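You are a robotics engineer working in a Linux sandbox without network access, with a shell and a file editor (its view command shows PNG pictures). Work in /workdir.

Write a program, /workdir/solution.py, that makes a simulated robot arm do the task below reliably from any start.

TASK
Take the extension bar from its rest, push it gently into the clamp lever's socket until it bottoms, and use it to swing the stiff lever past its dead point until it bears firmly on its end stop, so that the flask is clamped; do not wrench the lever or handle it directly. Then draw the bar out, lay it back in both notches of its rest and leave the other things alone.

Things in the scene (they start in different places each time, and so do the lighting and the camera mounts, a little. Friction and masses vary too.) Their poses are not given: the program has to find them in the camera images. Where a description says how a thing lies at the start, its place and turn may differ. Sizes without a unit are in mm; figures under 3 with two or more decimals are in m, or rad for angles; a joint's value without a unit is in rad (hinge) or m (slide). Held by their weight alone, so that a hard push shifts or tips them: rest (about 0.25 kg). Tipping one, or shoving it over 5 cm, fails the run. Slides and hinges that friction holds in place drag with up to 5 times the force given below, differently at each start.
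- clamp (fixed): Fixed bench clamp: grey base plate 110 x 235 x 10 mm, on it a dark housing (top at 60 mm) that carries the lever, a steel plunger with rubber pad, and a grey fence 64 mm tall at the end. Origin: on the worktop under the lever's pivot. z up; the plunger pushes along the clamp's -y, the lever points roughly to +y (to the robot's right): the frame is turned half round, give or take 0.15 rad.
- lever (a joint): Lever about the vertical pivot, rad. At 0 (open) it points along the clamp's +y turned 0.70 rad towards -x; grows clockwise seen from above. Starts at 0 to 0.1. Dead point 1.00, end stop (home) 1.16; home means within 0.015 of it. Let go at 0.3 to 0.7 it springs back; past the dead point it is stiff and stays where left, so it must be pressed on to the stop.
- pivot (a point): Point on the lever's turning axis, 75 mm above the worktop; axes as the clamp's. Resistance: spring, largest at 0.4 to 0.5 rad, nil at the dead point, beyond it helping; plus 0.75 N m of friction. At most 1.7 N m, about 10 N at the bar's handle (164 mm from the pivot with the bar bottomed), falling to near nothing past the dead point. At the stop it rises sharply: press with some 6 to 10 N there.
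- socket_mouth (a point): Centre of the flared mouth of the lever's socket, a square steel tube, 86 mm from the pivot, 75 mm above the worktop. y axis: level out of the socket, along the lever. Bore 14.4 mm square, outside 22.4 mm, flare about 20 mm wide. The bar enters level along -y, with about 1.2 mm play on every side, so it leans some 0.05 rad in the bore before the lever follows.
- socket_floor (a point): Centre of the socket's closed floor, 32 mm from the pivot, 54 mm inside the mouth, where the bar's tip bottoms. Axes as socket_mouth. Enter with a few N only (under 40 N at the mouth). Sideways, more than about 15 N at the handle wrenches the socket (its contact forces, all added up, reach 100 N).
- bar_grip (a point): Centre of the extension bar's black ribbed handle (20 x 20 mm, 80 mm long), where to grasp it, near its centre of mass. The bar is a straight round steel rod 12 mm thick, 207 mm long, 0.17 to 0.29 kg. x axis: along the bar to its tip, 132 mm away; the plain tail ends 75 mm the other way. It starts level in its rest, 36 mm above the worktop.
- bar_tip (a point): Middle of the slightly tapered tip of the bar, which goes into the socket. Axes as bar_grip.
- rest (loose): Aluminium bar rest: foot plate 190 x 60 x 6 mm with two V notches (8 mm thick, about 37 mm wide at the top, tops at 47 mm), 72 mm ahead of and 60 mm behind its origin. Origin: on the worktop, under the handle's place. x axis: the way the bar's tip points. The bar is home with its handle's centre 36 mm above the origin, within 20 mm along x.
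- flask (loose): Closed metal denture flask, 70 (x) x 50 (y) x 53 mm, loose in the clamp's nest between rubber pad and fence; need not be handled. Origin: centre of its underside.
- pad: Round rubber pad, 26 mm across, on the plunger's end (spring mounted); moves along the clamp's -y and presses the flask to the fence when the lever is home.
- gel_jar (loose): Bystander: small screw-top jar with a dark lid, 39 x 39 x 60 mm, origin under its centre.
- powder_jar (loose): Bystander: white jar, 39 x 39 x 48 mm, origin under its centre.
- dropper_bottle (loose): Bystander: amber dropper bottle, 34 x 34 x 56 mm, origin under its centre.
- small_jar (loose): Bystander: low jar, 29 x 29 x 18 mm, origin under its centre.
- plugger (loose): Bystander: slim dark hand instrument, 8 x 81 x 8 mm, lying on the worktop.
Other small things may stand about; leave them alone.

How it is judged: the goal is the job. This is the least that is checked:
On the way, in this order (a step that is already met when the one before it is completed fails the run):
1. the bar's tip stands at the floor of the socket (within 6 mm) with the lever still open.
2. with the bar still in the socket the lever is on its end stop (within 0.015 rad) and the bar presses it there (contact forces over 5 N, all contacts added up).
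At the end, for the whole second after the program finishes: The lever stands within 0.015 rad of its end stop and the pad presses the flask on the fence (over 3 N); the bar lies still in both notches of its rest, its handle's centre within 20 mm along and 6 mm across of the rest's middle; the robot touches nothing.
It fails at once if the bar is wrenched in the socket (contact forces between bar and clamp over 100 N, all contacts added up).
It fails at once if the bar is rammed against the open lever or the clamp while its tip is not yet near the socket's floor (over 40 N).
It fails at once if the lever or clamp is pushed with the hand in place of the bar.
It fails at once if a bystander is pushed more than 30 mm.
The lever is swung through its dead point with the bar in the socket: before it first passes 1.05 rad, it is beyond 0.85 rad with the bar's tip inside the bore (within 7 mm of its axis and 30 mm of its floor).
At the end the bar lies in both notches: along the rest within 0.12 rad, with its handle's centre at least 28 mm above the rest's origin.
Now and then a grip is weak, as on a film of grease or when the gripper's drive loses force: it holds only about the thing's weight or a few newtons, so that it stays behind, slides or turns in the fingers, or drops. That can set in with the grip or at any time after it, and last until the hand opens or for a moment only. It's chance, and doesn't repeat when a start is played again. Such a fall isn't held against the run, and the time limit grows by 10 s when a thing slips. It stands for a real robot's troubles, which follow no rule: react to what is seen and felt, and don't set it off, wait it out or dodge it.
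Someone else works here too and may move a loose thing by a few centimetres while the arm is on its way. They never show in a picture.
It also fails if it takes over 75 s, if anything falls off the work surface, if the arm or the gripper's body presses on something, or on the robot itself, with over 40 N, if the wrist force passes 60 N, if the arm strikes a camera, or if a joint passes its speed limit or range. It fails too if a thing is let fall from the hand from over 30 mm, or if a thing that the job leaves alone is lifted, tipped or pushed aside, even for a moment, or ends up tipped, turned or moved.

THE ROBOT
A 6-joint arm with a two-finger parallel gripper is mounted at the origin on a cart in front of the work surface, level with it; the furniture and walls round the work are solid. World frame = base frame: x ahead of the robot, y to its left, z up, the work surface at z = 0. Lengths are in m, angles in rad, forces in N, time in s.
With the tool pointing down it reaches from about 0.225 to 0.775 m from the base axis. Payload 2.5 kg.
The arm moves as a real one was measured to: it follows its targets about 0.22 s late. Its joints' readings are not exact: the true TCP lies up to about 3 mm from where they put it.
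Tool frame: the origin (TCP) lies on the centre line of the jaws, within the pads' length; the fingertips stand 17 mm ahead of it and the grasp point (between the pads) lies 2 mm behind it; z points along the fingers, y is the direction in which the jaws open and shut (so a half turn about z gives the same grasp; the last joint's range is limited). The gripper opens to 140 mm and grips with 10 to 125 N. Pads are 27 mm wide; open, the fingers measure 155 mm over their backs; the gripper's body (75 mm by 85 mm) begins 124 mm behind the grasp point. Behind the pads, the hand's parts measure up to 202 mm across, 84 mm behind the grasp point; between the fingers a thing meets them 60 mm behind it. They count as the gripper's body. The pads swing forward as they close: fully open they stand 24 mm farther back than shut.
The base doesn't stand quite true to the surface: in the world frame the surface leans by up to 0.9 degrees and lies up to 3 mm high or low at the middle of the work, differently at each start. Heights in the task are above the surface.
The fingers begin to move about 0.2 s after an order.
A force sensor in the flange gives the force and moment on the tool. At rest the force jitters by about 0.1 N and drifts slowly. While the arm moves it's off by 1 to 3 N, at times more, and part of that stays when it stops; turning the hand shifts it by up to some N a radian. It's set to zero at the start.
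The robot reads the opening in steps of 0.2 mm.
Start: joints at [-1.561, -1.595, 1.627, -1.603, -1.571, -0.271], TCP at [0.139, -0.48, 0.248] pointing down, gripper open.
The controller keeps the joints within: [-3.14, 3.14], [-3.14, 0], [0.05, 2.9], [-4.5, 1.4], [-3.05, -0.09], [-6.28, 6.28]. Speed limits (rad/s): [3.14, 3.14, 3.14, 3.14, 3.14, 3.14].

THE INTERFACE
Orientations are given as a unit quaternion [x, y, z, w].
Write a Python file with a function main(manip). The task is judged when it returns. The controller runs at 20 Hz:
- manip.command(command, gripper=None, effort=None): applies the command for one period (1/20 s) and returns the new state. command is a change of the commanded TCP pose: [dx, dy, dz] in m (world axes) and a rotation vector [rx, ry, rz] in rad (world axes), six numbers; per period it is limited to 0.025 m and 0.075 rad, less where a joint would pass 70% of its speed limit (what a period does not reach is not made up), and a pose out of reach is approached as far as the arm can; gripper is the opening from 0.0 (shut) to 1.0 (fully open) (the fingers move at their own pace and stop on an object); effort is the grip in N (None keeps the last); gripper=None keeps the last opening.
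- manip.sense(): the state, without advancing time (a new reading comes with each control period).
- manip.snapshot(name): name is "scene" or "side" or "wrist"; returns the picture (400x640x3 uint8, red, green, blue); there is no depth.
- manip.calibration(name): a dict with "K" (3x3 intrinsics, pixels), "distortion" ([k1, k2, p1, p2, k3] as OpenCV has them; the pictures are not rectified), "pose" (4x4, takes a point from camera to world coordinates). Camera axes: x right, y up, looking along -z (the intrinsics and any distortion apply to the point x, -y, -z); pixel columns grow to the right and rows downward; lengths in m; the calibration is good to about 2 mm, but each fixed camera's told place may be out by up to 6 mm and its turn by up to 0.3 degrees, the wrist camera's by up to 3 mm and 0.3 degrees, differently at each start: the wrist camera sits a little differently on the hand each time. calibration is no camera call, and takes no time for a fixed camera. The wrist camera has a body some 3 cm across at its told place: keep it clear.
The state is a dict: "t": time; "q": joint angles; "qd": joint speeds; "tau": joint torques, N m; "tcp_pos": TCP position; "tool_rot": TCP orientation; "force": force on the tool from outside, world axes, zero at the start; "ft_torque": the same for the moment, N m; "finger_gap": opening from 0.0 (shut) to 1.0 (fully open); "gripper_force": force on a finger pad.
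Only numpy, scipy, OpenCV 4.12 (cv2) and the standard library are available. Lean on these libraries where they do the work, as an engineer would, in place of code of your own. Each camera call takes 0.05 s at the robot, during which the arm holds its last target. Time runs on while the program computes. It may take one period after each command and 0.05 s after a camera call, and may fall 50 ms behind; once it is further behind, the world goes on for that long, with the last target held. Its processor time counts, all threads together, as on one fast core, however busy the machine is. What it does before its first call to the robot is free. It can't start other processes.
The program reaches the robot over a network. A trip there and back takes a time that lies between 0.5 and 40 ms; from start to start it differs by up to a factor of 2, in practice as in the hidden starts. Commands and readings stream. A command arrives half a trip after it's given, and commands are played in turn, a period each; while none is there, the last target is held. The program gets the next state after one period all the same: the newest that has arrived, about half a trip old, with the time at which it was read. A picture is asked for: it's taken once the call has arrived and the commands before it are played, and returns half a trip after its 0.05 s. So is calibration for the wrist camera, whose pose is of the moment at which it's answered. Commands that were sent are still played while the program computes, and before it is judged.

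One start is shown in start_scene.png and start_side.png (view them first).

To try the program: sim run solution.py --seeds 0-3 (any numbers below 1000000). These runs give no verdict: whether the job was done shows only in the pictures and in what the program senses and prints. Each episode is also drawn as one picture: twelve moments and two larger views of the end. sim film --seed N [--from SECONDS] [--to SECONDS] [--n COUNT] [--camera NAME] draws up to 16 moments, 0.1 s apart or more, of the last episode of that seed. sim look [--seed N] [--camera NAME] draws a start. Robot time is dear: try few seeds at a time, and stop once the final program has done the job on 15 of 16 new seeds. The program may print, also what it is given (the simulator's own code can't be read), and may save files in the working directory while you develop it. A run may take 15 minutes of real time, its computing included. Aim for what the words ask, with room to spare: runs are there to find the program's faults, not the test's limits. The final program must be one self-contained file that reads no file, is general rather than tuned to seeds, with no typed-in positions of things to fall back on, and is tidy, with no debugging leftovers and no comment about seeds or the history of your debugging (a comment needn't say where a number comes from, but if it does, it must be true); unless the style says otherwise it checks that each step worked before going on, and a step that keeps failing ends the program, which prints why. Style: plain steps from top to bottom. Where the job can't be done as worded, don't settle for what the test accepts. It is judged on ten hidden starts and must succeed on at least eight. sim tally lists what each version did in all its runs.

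View /workdir/start_scene.png

View /workdir/start_side.png

```bash
cd /workdir; ls -la; sim --help; sim run --help; sim film --help; sim look --help; python3 -V; nproc
```

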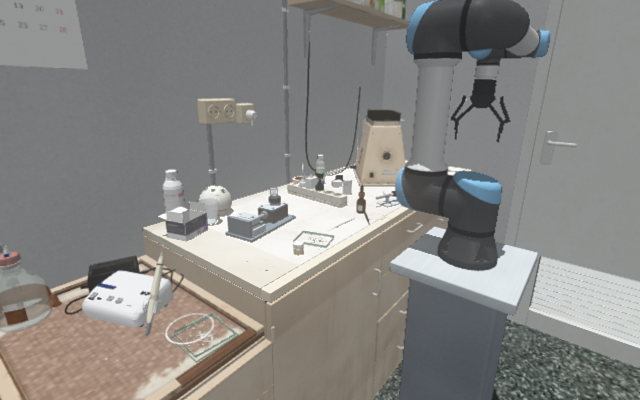

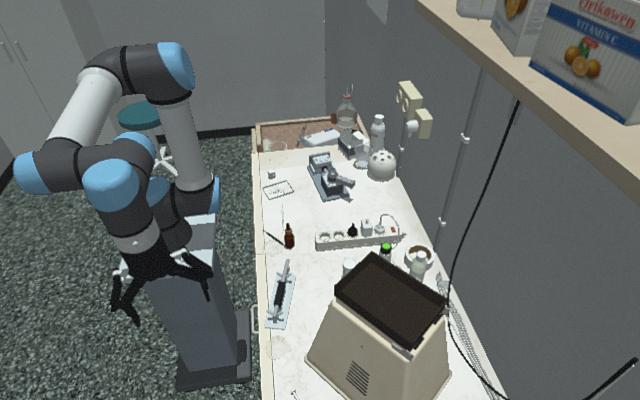

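```text
total 780
drwxr-xr-x  3 agent agent   4096 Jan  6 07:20 .
drwxr-xr-x 23 root  root    4096 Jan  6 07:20 ..
drwxr-xr-x  2 agent agent   4096 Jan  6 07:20 pics
-rw-r--r--  1 agent agent 335366 Jan  1  1970 start_scene.png
-rw-r--r--  1 agent agent 450213 Jan  1  1970 start_side.png
usage: sim [-h] {run,look,film,tally} ...

positional arguments:
  {run,look,film,tally}

options:
  -h, --help            show this help message and exit
usage: sim run [-h] [--seeds SEEDS] [--film] program

positional arguments:
  program

options:
  -h, --help     show this help message and exit
  --seeds SEEDS
  --film
usage: sim film [-h] [--seed SEED] [--from START] [--to STOP] [--n N]
                [--camera CAMERA]

options:
  -h, --help       show this help message and exit
  --seed SEED
  --from START
  --to STOP
  --n N
  --camera CAMERA
usage: sim look [-h] [--seed SEED] [--camera CAMERA]

options:
  -h, --help       show this help message and exit
  --seed SEED
  --camera CAMERA
Python 3.13.15
4
```

```bash
cd /workdir; for s in 1 2 3 4 5 6; do sim look --seed $s --camera side; done; ls -la . pics
```

```text
picture: /workdir/pics/look_1.png
picture: /workdir/pics/look_2.png
picture: /workdir/pics/look_3.png
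picture: /workdir/pics/look_4.png
picture: /workdir/pics/look_5.png
picture: /workdir/pics/look_6.png
.:
total 788
drwxr-xr-x  4 agent agent   4096 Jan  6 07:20 .
drwxr-xr-x 23 root  root    4096 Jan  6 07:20 ..
drwxr-xr-x  2 agent agent   4096 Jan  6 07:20 d
-rw-r--r--  1 agent agent    364 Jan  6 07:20 p0.py
drwxr-xr-x  2 agent agent   4096 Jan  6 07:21 pics
-rw-r--r--  1 agent agent 335366 Jan  1  1970 start_scene.png
-rw-r--r--  1 agent agent 450213 Jan  1  1970 start_side.png

pics:
total 2672
drwxr-xr-x 2 agent agent   4096 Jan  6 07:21 .
drwxr-xr-x 4 agent agent   4096 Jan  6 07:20 ..
-rw-r--r-- 1 agent agent 454938 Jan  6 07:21 look_1.png
-rw-r--r-- 1 agent agent 453420 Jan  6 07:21 look_2.png
-rw-r--r-- 1 agent agent 451500 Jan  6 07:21 look_3.png
-rw-r--r-- 1 agent agent 445093 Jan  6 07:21 look_4.png
-rw-r--r-- 1 agent agent 455465 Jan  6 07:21 look_5.png
-rw-r--r-- 1 agent agent 452637 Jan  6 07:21 look_6.png
```

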